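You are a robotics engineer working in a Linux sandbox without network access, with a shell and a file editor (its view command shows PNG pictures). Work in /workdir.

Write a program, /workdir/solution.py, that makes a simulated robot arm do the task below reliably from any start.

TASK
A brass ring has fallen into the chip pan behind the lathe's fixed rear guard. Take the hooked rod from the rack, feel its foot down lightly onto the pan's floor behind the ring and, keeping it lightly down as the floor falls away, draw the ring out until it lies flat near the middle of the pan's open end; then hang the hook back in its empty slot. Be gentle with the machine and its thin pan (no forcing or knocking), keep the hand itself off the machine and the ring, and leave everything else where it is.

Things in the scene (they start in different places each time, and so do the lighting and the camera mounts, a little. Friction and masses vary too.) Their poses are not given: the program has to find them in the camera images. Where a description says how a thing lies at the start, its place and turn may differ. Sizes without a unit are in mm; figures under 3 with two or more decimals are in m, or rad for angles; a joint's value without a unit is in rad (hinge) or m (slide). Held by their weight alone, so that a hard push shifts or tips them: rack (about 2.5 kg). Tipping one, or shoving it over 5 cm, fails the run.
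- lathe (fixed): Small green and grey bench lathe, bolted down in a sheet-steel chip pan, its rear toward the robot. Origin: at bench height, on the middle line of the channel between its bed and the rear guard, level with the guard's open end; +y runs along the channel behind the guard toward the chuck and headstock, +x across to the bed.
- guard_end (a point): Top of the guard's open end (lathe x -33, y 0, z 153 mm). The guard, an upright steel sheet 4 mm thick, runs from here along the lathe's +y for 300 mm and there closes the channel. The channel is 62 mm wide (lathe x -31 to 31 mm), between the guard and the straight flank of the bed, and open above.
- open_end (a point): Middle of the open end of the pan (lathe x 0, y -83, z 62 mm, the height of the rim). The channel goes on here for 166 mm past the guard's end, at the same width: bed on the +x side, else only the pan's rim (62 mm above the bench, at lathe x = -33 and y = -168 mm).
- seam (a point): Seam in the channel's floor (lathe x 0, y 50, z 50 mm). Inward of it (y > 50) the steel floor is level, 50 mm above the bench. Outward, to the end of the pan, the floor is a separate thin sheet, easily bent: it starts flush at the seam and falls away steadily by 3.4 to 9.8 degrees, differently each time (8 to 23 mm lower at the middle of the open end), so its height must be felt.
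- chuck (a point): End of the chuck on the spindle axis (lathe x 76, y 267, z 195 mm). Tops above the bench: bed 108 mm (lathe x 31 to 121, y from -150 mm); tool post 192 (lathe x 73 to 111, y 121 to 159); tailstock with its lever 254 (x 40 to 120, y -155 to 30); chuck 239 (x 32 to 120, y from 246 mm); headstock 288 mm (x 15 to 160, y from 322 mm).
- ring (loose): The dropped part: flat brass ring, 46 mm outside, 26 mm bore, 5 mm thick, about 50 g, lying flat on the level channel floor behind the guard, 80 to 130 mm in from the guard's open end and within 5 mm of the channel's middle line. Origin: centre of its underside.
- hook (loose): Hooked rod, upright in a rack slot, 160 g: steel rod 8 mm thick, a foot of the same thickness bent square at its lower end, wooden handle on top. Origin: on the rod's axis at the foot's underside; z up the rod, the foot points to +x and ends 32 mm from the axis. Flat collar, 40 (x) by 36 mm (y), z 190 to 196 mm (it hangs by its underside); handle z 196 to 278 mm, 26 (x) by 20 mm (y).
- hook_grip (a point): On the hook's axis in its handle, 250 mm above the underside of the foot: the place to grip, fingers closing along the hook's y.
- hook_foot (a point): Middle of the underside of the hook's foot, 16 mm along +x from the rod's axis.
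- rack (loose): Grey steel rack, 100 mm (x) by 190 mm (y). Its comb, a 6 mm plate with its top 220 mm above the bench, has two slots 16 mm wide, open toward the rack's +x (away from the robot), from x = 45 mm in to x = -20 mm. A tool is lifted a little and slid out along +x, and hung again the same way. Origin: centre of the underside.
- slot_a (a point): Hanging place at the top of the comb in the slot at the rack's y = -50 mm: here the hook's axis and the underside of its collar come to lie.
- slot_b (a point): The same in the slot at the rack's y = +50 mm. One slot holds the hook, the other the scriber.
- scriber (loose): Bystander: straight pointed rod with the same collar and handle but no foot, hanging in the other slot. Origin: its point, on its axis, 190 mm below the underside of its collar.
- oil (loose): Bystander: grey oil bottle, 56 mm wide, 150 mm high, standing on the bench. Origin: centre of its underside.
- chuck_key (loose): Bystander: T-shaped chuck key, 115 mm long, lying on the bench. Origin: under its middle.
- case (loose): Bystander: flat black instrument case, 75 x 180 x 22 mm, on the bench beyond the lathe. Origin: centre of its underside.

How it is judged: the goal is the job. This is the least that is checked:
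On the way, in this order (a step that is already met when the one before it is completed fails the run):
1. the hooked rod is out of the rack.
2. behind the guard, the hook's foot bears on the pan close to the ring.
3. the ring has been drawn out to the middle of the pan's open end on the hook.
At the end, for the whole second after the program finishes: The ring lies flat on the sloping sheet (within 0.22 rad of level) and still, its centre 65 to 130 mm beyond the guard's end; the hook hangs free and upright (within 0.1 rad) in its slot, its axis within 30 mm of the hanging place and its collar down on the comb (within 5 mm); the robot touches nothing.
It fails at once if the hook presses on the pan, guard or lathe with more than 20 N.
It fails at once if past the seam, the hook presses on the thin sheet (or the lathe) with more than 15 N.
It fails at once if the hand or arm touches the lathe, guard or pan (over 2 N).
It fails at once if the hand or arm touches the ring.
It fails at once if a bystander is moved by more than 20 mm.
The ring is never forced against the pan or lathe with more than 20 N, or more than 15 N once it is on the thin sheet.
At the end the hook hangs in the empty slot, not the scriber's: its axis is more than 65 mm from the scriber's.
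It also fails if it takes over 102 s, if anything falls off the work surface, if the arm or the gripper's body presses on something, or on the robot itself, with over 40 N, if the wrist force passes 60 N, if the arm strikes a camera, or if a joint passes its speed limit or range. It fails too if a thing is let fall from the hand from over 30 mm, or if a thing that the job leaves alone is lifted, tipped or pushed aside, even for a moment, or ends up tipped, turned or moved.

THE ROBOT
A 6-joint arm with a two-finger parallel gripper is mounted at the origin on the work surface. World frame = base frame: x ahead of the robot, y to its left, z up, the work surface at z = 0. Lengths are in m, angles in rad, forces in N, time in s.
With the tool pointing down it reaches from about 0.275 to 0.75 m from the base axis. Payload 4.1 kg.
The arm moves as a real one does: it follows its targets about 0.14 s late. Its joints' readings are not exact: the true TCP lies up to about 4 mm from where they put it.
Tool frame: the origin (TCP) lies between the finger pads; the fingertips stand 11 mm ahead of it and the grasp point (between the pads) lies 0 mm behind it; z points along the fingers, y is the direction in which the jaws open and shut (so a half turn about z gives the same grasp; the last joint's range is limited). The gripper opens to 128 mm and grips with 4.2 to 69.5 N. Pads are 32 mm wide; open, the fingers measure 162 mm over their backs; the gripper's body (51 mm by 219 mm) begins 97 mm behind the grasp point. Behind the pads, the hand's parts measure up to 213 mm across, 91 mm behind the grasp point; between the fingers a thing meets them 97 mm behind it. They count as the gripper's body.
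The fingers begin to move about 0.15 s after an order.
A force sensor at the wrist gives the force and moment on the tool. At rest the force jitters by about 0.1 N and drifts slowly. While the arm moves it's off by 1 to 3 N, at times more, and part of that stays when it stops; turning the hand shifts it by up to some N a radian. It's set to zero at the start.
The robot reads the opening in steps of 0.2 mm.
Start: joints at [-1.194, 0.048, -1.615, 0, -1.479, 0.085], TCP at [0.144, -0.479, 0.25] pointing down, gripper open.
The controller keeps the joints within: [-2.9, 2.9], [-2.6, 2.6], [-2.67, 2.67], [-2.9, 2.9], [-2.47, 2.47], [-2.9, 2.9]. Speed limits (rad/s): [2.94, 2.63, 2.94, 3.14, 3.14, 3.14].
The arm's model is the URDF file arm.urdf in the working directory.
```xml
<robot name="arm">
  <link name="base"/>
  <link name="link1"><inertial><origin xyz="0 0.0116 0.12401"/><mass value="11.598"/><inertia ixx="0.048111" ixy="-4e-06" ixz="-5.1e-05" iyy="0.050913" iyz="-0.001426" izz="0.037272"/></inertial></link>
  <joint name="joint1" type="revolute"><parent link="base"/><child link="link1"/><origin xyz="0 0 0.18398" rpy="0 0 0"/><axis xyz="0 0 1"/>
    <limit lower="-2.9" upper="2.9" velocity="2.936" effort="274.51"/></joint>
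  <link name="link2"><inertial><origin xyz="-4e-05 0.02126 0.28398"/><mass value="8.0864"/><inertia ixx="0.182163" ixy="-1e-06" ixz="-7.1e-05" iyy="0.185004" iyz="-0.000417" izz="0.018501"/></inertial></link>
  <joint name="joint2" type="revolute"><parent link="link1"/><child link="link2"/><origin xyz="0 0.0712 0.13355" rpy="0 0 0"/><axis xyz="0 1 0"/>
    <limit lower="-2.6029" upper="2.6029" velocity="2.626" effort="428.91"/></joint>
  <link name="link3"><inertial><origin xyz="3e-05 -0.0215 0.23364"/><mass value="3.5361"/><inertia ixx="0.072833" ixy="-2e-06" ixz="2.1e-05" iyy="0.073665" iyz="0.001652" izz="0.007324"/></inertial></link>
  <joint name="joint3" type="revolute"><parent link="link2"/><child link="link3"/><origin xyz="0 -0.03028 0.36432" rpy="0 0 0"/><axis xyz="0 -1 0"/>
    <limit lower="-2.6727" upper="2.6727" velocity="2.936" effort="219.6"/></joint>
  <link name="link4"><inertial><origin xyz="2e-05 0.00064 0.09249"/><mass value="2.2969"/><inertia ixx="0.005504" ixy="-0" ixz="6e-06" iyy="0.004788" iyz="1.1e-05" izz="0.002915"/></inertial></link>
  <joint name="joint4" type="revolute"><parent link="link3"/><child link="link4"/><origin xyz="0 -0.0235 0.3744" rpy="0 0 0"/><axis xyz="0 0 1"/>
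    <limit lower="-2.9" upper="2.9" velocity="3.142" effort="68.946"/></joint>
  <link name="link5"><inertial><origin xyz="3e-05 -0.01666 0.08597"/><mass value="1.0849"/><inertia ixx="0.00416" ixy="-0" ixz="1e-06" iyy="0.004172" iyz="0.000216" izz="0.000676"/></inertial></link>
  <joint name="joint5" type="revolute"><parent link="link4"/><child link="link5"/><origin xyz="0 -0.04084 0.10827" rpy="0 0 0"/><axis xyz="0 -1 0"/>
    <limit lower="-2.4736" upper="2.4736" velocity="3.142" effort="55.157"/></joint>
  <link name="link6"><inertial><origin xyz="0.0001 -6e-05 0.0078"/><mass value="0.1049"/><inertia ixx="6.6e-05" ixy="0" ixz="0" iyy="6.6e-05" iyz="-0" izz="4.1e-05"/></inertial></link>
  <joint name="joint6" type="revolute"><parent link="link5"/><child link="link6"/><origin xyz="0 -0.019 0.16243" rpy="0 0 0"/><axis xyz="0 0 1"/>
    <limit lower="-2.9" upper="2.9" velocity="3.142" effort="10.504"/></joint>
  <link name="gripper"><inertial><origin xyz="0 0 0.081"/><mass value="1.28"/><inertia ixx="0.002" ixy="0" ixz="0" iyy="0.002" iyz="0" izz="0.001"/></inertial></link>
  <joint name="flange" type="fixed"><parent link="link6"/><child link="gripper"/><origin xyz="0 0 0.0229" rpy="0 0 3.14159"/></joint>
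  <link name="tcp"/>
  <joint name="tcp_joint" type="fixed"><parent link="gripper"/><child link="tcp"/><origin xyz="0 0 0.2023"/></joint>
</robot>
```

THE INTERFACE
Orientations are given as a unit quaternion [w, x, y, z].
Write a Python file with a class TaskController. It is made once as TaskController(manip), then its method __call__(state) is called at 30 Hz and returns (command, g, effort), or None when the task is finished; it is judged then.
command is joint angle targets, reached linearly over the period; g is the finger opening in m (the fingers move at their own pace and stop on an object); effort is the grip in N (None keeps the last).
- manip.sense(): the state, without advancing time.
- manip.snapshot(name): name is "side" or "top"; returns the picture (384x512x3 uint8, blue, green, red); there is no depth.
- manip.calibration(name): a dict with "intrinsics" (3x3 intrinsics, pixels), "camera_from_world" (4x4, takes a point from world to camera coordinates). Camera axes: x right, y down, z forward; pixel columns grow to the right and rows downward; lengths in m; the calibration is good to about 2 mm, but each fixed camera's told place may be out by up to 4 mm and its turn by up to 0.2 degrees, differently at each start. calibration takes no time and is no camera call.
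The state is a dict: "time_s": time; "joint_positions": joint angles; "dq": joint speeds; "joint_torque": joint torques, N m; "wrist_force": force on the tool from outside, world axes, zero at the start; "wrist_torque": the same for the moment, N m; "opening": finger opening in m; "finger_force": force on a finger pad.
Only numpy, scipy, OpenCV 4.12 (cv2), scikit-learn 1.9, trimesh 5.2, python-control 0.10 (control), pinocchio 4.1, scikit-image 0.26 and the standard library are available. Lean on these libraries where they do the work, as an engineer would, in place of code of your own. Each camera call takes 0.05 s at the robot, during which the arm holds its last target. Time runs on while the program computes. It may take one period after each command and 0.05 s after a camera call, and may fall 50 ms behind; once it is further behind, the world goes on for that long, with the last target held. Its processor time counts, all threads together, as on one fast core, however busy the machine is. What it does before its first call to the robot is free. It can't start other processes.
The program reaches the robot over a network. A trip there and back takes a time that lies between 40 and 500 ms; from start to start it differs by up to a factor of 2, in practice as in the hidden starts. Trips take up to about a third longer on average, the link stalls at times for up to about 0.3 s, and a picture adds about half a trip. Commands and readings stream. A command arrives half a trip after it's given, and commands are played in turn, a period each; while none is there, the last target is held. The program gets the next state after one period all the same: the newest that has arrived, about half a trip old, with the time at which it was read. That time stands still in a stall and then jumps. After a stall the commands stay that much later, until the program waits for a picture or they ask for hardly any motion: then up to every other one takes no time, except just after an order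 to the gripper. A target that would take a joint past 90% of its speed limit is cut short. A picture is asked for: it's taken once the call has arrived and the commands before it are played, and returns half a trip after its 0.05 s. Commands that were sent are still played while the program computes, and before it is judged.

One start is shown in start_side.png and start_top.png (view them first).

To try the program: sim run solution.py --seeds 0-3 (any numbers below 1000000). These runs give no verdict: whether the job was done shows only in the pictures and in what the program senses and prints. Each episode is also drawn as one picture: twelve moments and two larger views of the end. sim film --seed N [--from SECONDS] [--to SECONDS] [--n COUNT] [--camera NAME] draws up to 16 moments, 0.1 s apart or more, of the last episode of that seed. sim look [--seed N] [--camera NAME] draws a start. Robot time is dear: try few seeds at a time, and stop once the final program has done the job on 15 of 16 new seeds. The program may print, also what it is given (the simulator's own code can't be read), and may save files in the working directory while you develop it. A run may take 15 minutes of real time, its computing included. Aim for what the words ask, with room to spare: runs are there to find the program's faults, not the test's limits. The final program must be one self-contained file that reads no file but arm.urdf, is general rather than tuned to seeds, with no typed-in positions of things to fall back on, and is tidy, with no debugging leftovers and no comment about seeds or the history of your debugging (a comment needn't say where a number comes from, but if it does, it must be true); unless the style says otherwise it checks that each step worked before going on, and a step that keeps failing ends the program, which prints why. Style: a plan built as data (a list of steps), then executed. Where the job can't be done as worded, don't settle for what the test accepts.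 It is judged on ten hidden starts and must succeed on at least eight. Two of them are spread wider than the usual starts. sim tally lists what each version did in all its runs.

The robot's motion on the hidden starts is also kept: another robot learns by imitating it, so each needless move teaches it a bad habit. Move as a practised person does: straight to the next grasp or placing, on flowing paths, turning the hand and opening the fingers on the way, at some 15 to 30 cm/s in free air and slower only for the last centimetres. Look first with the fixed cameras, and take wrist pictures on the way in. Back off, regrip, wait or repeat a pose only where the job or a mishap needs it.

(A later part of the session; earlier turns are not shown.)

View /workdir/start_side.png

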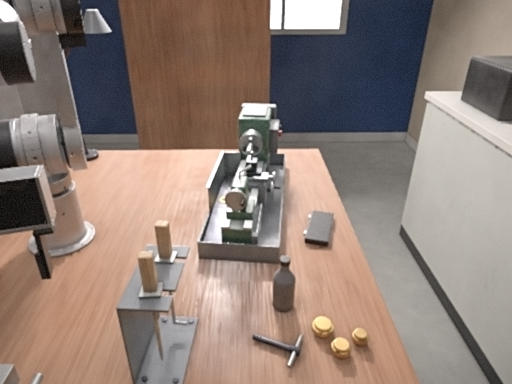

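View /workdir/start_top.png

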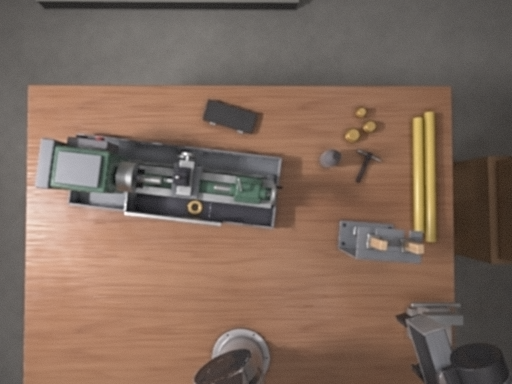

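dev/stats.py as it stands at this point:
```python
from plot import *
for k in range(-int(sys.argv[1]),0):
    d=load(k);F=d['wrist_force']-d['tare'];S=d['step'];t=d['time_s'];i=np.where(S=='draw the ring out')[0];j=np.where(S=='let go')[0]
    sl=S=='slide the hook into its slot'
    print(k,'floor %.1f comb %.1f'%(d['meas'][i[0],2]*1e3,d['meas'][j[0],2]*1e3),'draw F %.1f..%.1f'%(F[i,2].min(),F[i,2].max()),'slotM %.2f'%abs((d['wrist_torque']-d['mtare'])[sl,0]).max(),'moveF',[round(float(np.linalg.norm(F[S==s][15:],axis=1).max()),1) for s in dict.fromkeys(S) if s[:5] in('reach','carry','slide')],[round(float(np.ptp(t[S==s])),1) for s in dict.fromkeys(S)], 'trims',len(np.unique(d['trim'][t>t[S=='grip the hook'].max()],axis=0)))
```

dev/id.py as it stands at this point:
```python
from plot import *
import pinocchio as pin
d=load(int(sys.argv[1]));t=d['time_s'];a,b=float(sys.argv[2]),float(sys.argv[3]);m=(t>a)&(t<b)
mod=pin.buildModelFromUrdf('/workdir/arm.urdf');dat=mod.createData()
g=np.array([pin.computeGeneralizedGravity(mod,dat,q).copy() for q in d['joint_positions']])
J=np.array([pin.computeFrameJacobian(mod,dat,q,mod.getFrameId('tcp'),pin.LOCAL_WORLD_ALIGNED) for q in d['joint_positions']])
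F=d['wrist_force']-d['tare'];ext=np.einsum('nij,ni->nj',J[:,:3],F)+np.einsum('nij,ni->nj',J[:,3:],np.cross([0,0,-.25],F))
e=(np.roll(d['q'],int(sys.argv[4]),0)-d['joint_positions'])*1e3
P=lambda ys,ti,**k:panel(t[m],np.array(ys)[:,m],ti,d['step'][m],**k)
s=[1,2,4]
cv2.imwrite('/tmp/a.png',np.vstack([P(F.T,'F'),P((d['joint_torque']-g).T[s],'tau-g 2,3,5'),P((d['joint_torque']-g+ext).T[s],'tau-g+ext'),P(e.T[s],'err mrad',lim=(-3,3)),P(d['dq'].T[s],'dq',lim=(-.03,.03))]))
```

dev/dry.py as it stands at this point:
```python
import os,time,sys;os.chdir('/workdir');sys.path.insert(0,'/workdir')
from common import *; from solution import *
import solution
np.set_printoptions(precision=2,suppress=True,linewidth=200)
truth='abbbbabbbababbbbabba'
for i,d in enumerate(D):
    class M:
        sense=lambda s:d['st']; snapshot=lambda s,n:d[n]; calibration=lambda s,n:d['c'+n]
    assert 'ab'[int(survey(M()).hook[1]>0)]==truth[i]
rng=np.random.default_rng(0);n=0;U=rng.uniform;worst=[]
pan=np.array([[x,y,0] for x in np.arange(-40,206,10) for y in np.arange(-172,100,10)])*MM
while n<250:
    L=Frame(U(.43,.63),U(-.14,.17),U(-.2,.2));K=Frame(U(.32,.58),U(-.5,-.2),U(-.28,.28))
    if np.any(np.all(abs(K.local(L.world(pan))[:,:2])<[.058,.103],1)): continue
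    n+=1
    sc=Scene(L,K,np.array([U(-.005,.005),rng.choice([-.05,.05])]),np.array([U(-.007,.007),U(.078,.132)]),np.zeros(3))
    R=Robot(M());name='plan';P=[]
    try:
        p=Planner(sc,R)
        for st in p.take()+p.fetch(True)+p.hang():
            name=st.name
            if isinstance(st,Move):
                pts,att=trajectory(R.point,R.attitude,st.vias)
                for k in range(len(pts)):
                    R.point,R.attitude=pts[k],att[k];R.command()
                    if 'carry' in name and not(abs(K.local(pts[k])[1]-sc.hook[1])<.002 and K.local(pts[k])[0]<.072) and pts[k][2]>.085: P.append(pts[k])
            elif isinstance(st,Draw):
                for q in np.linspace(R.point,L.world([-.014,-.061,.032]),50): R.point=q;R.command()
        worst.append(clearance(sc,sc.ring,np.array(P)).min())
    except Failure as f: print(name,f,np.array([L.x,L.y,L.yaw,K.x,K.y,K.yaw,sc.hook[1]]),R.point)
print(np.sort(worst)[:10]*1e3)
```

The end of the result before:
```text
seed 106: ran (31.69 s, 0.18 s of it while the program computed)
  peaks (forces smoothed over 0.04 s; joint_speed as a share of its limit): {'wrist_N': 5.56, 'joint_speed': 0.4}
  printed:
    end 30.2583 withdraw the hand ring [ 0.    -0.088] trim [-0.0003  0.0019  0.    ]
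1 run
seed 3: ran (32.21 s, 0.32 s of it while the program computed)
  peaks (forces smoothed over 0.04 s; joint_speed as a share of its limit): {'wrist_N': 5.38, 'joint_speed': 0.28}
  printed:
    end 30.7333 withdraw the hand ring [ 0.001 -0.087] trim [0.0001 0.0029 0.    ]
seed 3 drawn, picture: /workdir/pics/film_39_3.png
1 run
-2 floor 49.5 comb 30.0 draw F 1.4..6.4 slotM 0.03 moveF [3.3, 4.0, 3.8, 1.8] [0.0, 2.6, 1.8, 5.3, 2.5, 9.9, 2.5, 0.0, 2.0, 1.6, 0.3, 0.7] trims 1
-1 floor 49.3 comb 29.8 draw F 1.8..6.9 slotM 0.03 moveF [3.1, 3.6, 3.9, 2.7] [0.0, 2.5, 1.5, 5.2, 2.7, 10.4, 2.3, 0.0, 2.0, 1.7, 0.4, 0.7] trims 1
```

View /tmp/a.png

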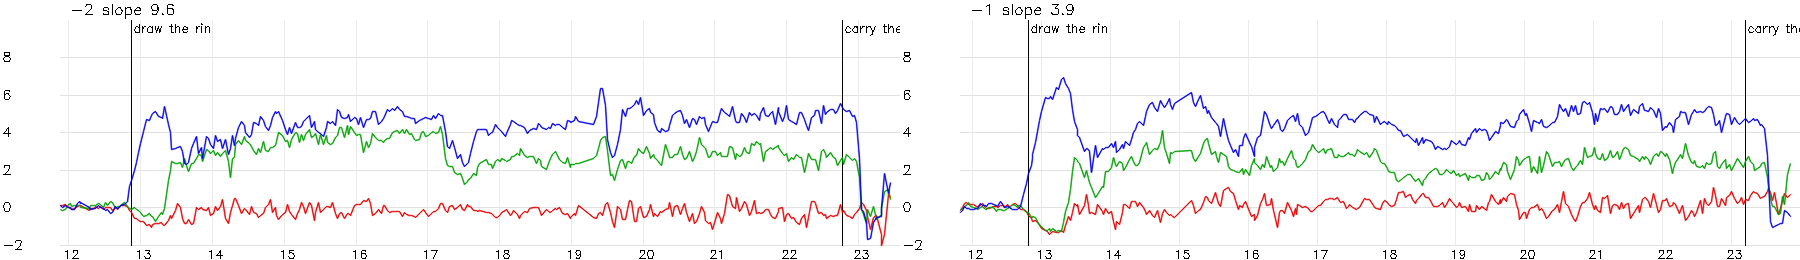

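```bash
cd /workdir/dev; python - <<'E'
s=open('dry.py').read()
s=s.replace("rng=np","""body=np.array([[x,y,z] for x in(-26,0,26) for y in np.linspace(-110,110,23) for z in(-91,-140)]+[[x,y,z] for x in(-16,16) for y in(-44,44) for z in(11,-40)])*MM
def handgap(R,sc):
    M_=R.attitude.as_matrix();X=body@M_.T+R.point+rod(M_);y=-sc.hook[1]/MM
    X=np.vstack([X,np.linspace(R.point+rod(M_)*.45,R.point+rod(M_)*1.1,10)]);o=[]
    for f,m in((sc.rack,boxes((-18,18,y-12,y+12,0,308))),(sc.lathe,np.vstack([LATHE_OBSTACLES,boxes((15,160,322,520,0,288))]))):
        p=f.local(X)[:,None];o.append(np.linalg.norm(p-np.clip(p,m[...,0],m[...,1]),axis=-1).min())
    return o
G=[]
rng=np""",1).replace("att[k];R.command()","att[k];R.command();G.append(handgap(R,sc))").replace("R.point=q;R.command()","R.point=q;R.command();G.append(handgap(R,sc))").replace("n<250","n<200")+"print(np.min(G,0)*1e3)\n"
open('dry2.py','w').write(s)
E
OMP_NUM_THREADS=1 python dry2.py; awk 'length>100' ../solution.py; sed -n '/^# -* steps/,$p' ../solution.py | head -230
```

```text
carry the hook behind the ring the arm cannot follow the path [ 0.56 -0.04 -0.1   0.56 -0.5   0.27 -0.05] [ 0.6  -0.54  0.15]
carry the hook behind the ring the arm cannot follow the path [ 0.47  0.08 -0.16  0.58 -0.49  0.27 -0.05] [ 0.61 -0.54  0.13]
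[-4.49 -4.12 -4.02 -3.91 -3.91 -3.82 -3.75 -3.75 -3.73 -3.69]
[15.59 15.36]
    weight = np.clip(rise - 0.6 * peak[:, None], 0, None) * (abs(steps - steps[at, None]) < 2) + 1e-9
        a, b = [np.all((points > r[0, :2, 0]) & (points < r[0, :2, 1]), -1) for r in (inside, border)]
        """The floor's fall per unit of travel at y, fitted over a stretch that grows past the seam."""
                CheckRing("check the ring", self.scene, retry=self.fetch_again, wind_up=self.hang())]
# ---------------------------------------------------------------- steps

@dataclass
class Step:
    """run() is a generator: it sets the robot's targets, yields once a period, raises Failure
    if the step did not work, and may return further steps for the plan."""
    name: str
    retry: Callable = field(default=list, kw_only=True)         # makes the plan after a failure
    wind_up: list = field(default_factory=list, kw_only=True)   # the plan on giving up


def wait_for(condition, seconds, complaint):
    for _ in range(int(seconds / DT)):
        if condition():
            return
        yield
    raise Failure(complaint)


@dataclass
class Look(Step):
    """Find everything with the fixed cameras and plan the job."""

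    def run(self, robot):
        planner = Planner(survey(robot.manip), robot)
        robot.point, robot.trim = robot.point + robot.trim, np.zeros(3)
        yield
        return planner.take() + planner.fetch(from_slot=True) + planner.hang()


@dataclass
class Move(Step):
    """Follow a rounded path; back off an obstacle. In the rack's slot, give way to its sides."""
    vias: list
    opening: float = None
    slot_of: Frame = None

    BUMP = 9.0      # N
    GRAZE = 1.0     # N

    def run(self, robot):
        if self.opening is not None:
            robot.opening = self.opening
        points, attitudes = trajectory(robot.point, robot.attitude, self.vias)
        limit = self.BUMP + np.linalg.norm(robot.force())
        shifts = deque()
        for i, point in enumerate(points):
            robot.point, robot.attitude = point, attitudes[i]
            if shifts:
                robot.trim = robot.trim + shifts.popleft()
            elif self.slot_of:
                shifts.extend(self.give_way(robot, self.slot_of))
            yield
            if np.linalg.norm(robot.force(3)) > limit:
                hit = np.linalg.norm(points[:i + 1] - robot.measured, axis=1).argmin()
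                for back in range(i, max(hit - 5, -1), -1):
                    robot.point, robot.attitude = points[back], attitudes[back]
                    yield
                raise Failure("something is in the way")
            if robot.effort == FIRM and robot.state["opening"] < HANDLE_THICKNESS / 2:
                raise Failure("the hook has left the hand")

    def give_way(self, robot, rack):
        """Shifts, one a period, 3 mm away from a touched side, then none until that shows."""
        x, y, z = rack.local(robot.measured)
        inside = x < SLOT_MOUTH_X + ROD_RADIUS and abs(y) < 60 * MM and z > HANGING_Z + 4 * MM
        push = robot.side_force(rack, COMB_Z)
        if not inside or abs(push) < self.GRAZE:
            return []
        return [np.sign(push) * 0.5 * MM * rack.axis(1)] * 6 + [np.zeros(3)] * 12


@dataclass
class Grip(Step):
    """Close softly on the handle, centre the hand on where it hung, then squeeze."""
    rack: Frame

    CLOSING = 0.045     # m/s
    TOUCH = 0.25        # N

    def run(self, robot):
        offset = None
        for _ in range(int(3 / DT)):
            robot.opening = max(robot.opening - self.CLOSING * DT, 0)
            yield
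            opening = robot.state["opening"]
            push = robot.side_force(self.rack, HANGING_Z + GRIP_HEIGHT)
            if opening > HANDLE_THICKNESS + 19 * MM:
                robot.zero(3)
            elif offset is None and abs(push) > self.TOUCH:
                offset = np.sign(push) * np.clip((opening - HANDLE_THICKNESS - MM) / 2, 0, 7 * MM)
            if robot.state["finger_force"] > SOFT / 2 and robot.opening < HANDLE_THICKNESS - 5 * MM:
                break
        robot.opening = 0.0
        if offset:
            periods = int(abs(offset) / (0.4 * MM)) + 1
            for _ in range(periods):
                robot.trim = robot.trim + offset / periods * self.rack.axis(1)
                yield
        robot.effort = FIRM
        yield from wait_for(lambda: robot.state["finger_force"] > FIRM / 2, 1.5,
                            "the fingers found nothing to hold")
        if abs(robot.state["opening"] - HANDLE_THICKNESS) > 3 * MM:
            raise Failure("the fingers do not lie flat on the handle")


@dataclass
class Touch(Step):
    """Creep down until the hook bears on something, which must be above the height lowest."""
    lowest: float

    CREEP = 0.002       # m/s
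    LEAD = 1.2 * MM     # the target stays this near the readings, which bounds the force
    CONTACT = 1.2       # N above the readings of a moment ago
    EARLY_CONTACT = 5.0  # N above the zero from before the approach

    def run(self, robot):
        first_tare = robot.tare
        calm = 0        # periods since the arm slowed down; only then is the force steady
        for _ in range(int(15 / DT)):
            lag = robot.measured[2] - robot.point[2]
            if lag < self.LEAD or calm == 0:
                robot.point = robot.point - self.CREEP * DT * UP
            yield
            if calm or lag < 1.5 * self.LEAD:
                calm += 1
            force = robot.force()[2]
            if calm > 8 and force > self.CONTACT:
                return
            if force + robot.tare[2] - first_tare[2] > self.EARLY_CONTACT:
                robot.tare = first_tare
                return
            if 0 < calm <= 8:
                robot.zero(min(calm, 5))
            elif calm > 14:
                robot.zero(min(calm - 10, 9), skip=7)
            if robot.point[2] < self.lowest:
                break
        raise Failure("the hook met nothing to rest on")


@dataclass
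class Draw(Step):
    """Slide the foot along the lathe's -y to end_y, keeping it lightly on the floor.

    The floor is stiff, so the measured height of the foot traces it. The target is that height,
    carried forward by the slope of the last few millimetres, less a nudge for the force's error.
    """
    lathe: Frame
    end_y: float

    PRESS = 4.5                 # N
    NUDGE = 0.075 * MM          # per N
    SPEED, CRAWL = 0.028, 0.007  # m/s; crawl over the seam and when the force is off
    RAMP = 0.04                 # m/s^2
    TOO_HARD = 11.0             # N

    def run(self, robot):
        x, y, _ = self.lathe.local(robot.point)
        start_y, speed, trail = y, 0.0, []
        for _ in range(int(40 / DT)):
            _, seen_y, seen_z = self.lathe.local(robot.measured)
            force = robot.force(6)
            if max(abs(force)) > self.TOO_HARD:
                raise Failure("the hook meets too much resistance")
            if seen_y < self.end_y + 1.5 * MM:
                return
            trail.append((seen_y, seen_z))

            wanted = min(self.SPEED, np.sqrt(2 * self.RAMP * (y - self.end_y)))
            if seen_y > min(SEAM_Y, start_y) - 8 * MM:
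                to_seam = max(y - SEAM_Y - 5 * MM, 0)
                wanted = min(wanted, np.sqrt(self.CRAWL ** 2 + 2 * self.RAMP * to_seam))
            if abs(force[2] - self.PRESS) > 3 or y < seen_y - 20 * MM:
                wanted = min(wanted, self.CRAWL)
            speed += np.clip(wanted - speed, -2 * self.RAMP * DT, self.RAMP * DT)
            y = max(y - speed * DT, self.end_y)

            last_y, last_z = np.mean(trail[-6:], 0)
            floor = last_z - self.slope(trail, seen_y) * (last_y - y)
            robot.point = self.lathe.world([x, y, floor + self.NUDGE * (force[2] - self.PRESS)])
            yield
        raise Failure("the hook does not get along the channel")

    @staticmethod
    def slope(trail, y):
        """The floor's fall per unit of travel at y, fitted over a stretch that grows past the seam."""
        stretch = np.clip((SEAM_Y - y) / 2, 2.5 * MM, 15 * MM)
        recent = np.array([p for p in trail if p[0] < y + stretch])
        if y > SEAM_Y + 8 * MM or np.ptp(recent[:, 0]) < MM:
            return 0.0
        return np.clip(np.polyfit(*recent.T, 1)[0], 0, 1.1 * SLOPE_MAX)


@dataclass
class CheckRing(Step):
    """Look from above whether the ring lies near the middle of the open end."""
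    scene: Scene

    def run(self, robot):
        manip, scene = robot.manip, self.scene
        top = View(manip.snapshot("top"), manip.calibration("top"), scene.top_offset)
        yield
        robot.zero(1)
        scene.ring = None   # stays unknown if it is not found
        scene.ring = find_ring(top, scene.lathe)
        if abs(scene.ring[1] - RING_GOAL_Y) > 18 * MM:
            raise Failure(f"the ring lies at y = {scene.ring[1] / MM:.0f} mm in the channel")


@dataclass
class Release(Step):
    """Open the fingers clear of the handle."""

    def run(self, robot):
        robot.point = robot.point + 0.3 * MM * UP
        robot.opening, robot.effort = OPEN, SOFT
        yield from wait_for(lambda: robot.state["opening"] > HANDLE_THICKNESS + 8 * MM, 2,
                            "the fingers do not open")


# ---------------------------------------------------------------- plan

RING_GOAL_Y = -88 * MM
FOOT_GAP = 13 * MM      # between foot and ring where the foot is set down
LEAN = np.radians(12)   # the handle leads the foot, which would otherwise judder down the slope
ATTEMPTS = 3


class Planner:
```

```bash
cd /workdir; python - <<'E'
s=open('solution.py').read()
def rep(a,b):
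    global s
    assert a in s,a
    s=s.replace(a,b)
rep("    weight = np.clip(rise - 0.6 * peak[:, None], 0, None) * (abs(steps - steps[at, None]) < 2) + 1e-9\n","    near = abs(steps - steps[at, None]) < 2\n    weight = np.clip(rise - 0.6 * peak[:, None], 0, None) * near + 1e-9\n")
rep("-1) for r in (inside, border)]","-1)\n                for r in (inside, border)]")
rep("The floor's fall per unit of travel at y, fitted over a stretch that grows past the seam.","The floor's gradient at y, fitted over a stretch that grows past the seam.")
rep("retry=self.fetch_again, wind_up","retry=self.fetch_again,\n                          wind_up")
open('solution.py','w').write(s)
E
sim run solution.py --seeds 2000-2007
```

```text
seed 2000: ran (32.48 s, 0.18 s of it while the program computed)
  peaks (forces smoothed over 0.04 s; joint_speed as a share of its limit): {'wrist_N': 6.0, 'joint_speed': 0.27}
seed 2001: ran (32.52 s, 0.23 s of it while the program computed)
  peaks (forces smoothed over 0.04 s; joint_speed as a share of its limit): {'wrist_N': 6.17, 'joint_speed': 0.23}
seed 2002: ran (31.18 s, 0.26 s of it while the program computed)
  peaks (forces smoothed over 0.04 s; joint_speed as a share of its limit): {'wrist_N': 5.3, 'joint_speed': 0.33}
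seed 2003: ran (36.5 s, 0.34 s of it while the program computed)
  peaks (forces smoothed over 0.04 s; joint_speed as a share of its limit): {'wrist_N': 8.41, 'joint_speed': 0.33}
seed 2004: ran (29.75 s, 0.19 s of it while the program computed)
  peaks (forces smoothed over 0.04 s; joint_speed as a share of its limit): {'wrist_N': 5.09, 'joint_speed': 0.3}
seed 2005: ran (31.99 s, 0.13 s of it while the program computed)
  peaks (forces smoothed over 0.04 s; joint_speed as a share of its limit): {'wrist_N': 6.57, 'joint_speed': 0.34}
seed 2006: ran (29.66 s, 0.2 s of it while the program computed)
  peaks (forces smoothed over 0.04 s; joint_speed as a share of its limit): {'wrist_N': 5.93, 'joint_speed': 0.35}
seed 2007: ran (29.97 s, 0.19 s of it while the program computed)
  peaks (forces smoothed over 0.04 s; joint_speed as a share of its limit): {'wrist_N': 5.49, 'joint_speed': 0.32}
seed 2000 drawn, picture: /workdir/pics/film_47_2000.png
seed 2001 drawn, picture: /workdir/pics/film_47_2001.png
seed 2002 drawn, picture: /workdir/pics/film_47_2002.png
seed 2003 drawn, picture: /workdir/pics/film_47_2003.png
seed 2004 drawn, picture: /workdir/pics/film_47_2004.png
seed 2005 drawn, picture: /workdir/pics/film_47_2005.png
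seed 2006 drawn, picture: /workdir/pics/film_47_2006.png
seed 2007 drawn, picture: /workdir/pics/film_47_2007.png
8 run
```

```bash
cd /workdir; cat > dev/ends.py <<'E'
import cv2,glob,sys,numpy as np
ims=[cv2.imread(sorted(glob.glob('/workdir/pics/film_*_%d.png'%s))[-1])[675:] for s in range(int(sys.argv[1]),int(sys.argv[1])+8)]
ims=[np.hstack([m[90:360,20:560],m[130:450,690:1050][50:]]) for m in ims]
cv2.imwrite('/tmp/a.png',np.vstack([np.hstack(ims[i:i+2]) for i in range(0,8,2)]))
E
python dev/ends.py 2000
```

View /tmp/a.png

View /workdir/pics/film_47_2003.png

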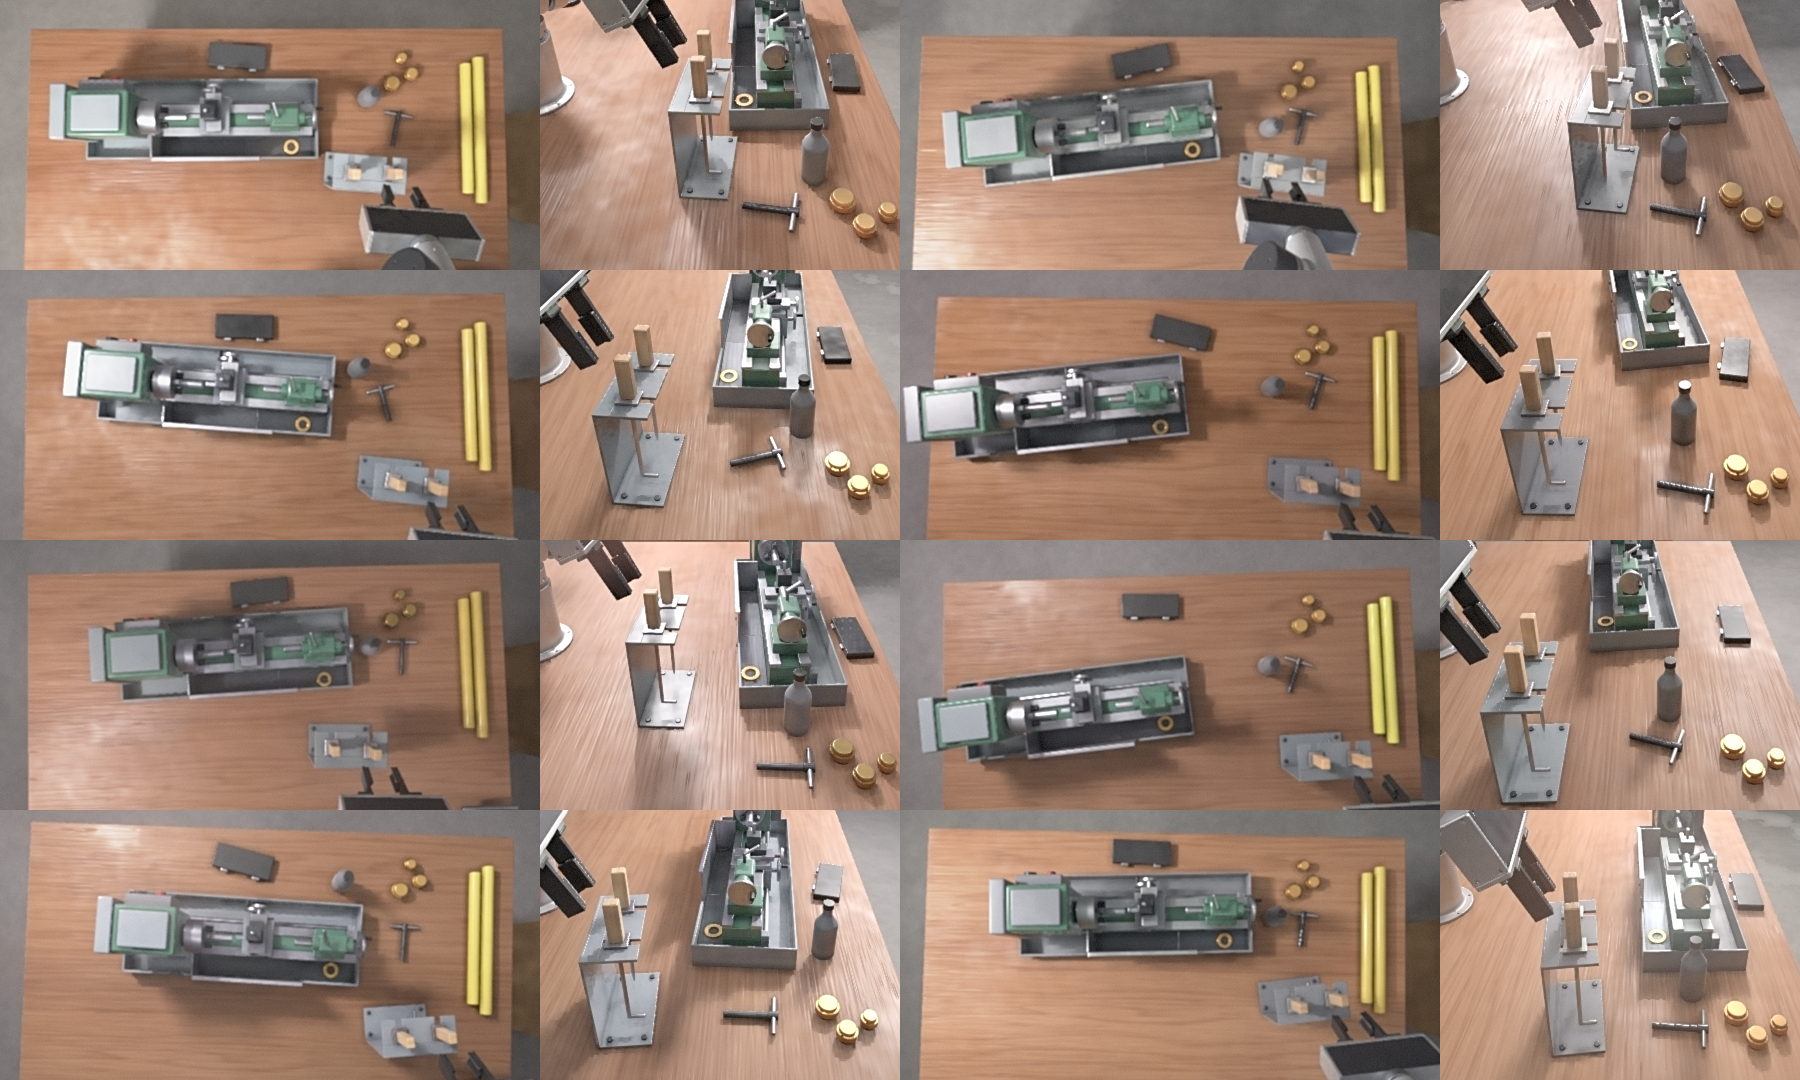

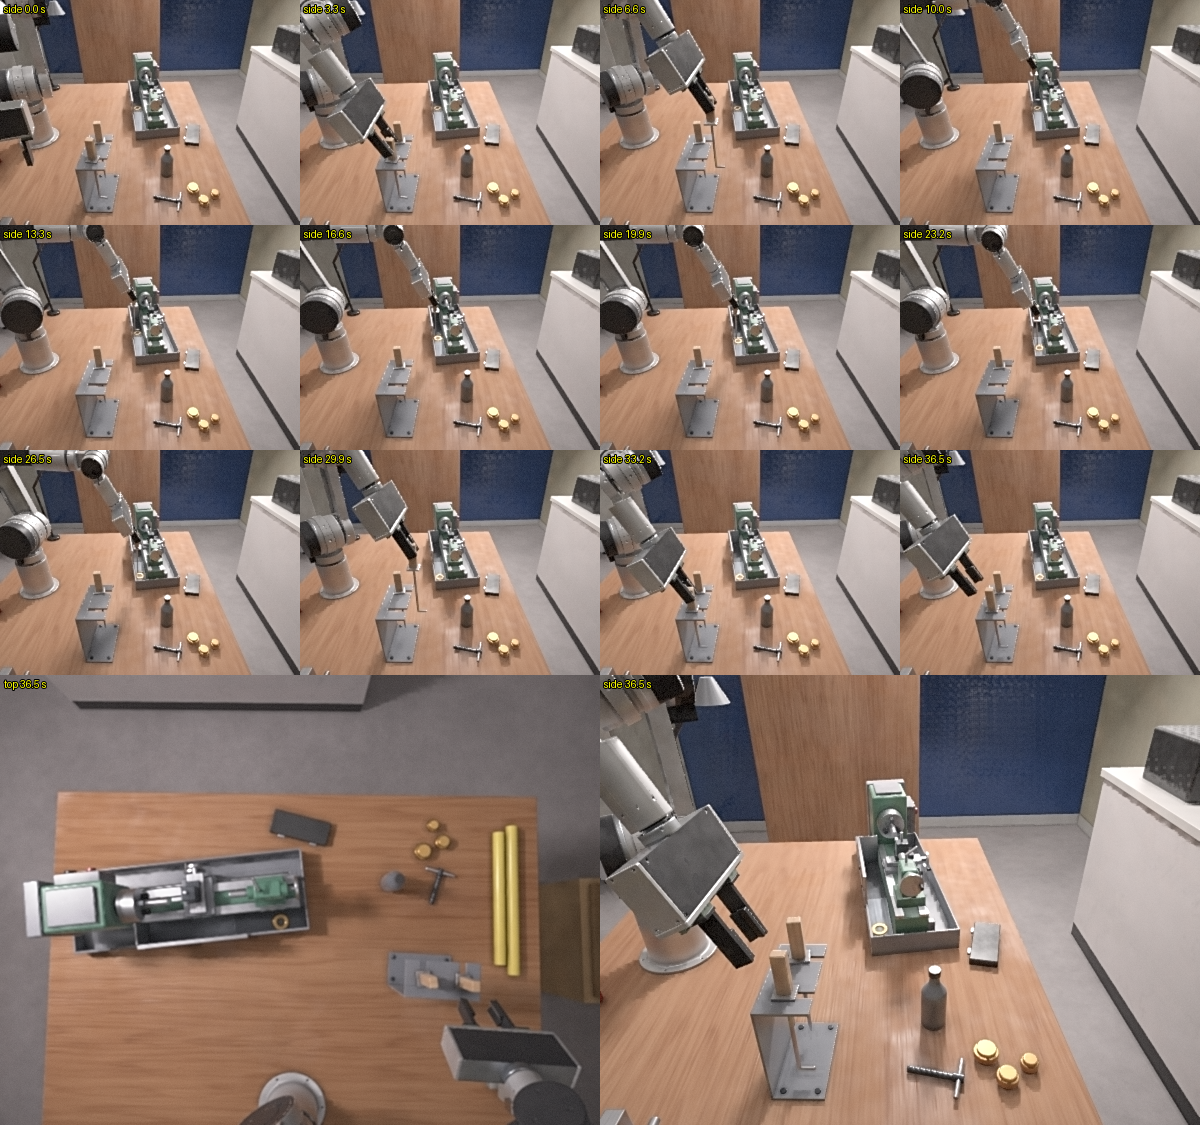

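```bash
cd /workdir; cat solution.py dev/logtail.py > dev/try.py; sim run dev/try.py --seeds 2003; cd dev; python stats.py 1; python id.py -1 12 29 9
```

View /tmp/a.png

```text
seed 2003: ran (37.51 s, 0.22 s of it while the program computed)
  peaks (forces smoothed over 0.04 s; joint_speed as a share of its limit): {'wrist_N': 8.36, 'joint_speed': 0.33}
  printed:
    end 36.075 withdraw the hand ring [-0.006 -0.088] trim [0.     0.0005 0.    ]
seed 2003 drawn, picture: /workdir/pics/film_48_2003.png
1 run
-1 floor 49.2 comb 30.0 draw F 0.9..9.0 slotM 0.04 moveF [3.4, 4.0, 3.0, 2.4] [0.0, 2.3, 1.3, 5.5, 2.7, 15.7, 2.6, 0.0, 2.0, 1.6, 0.3, 0.7] trims 1
```

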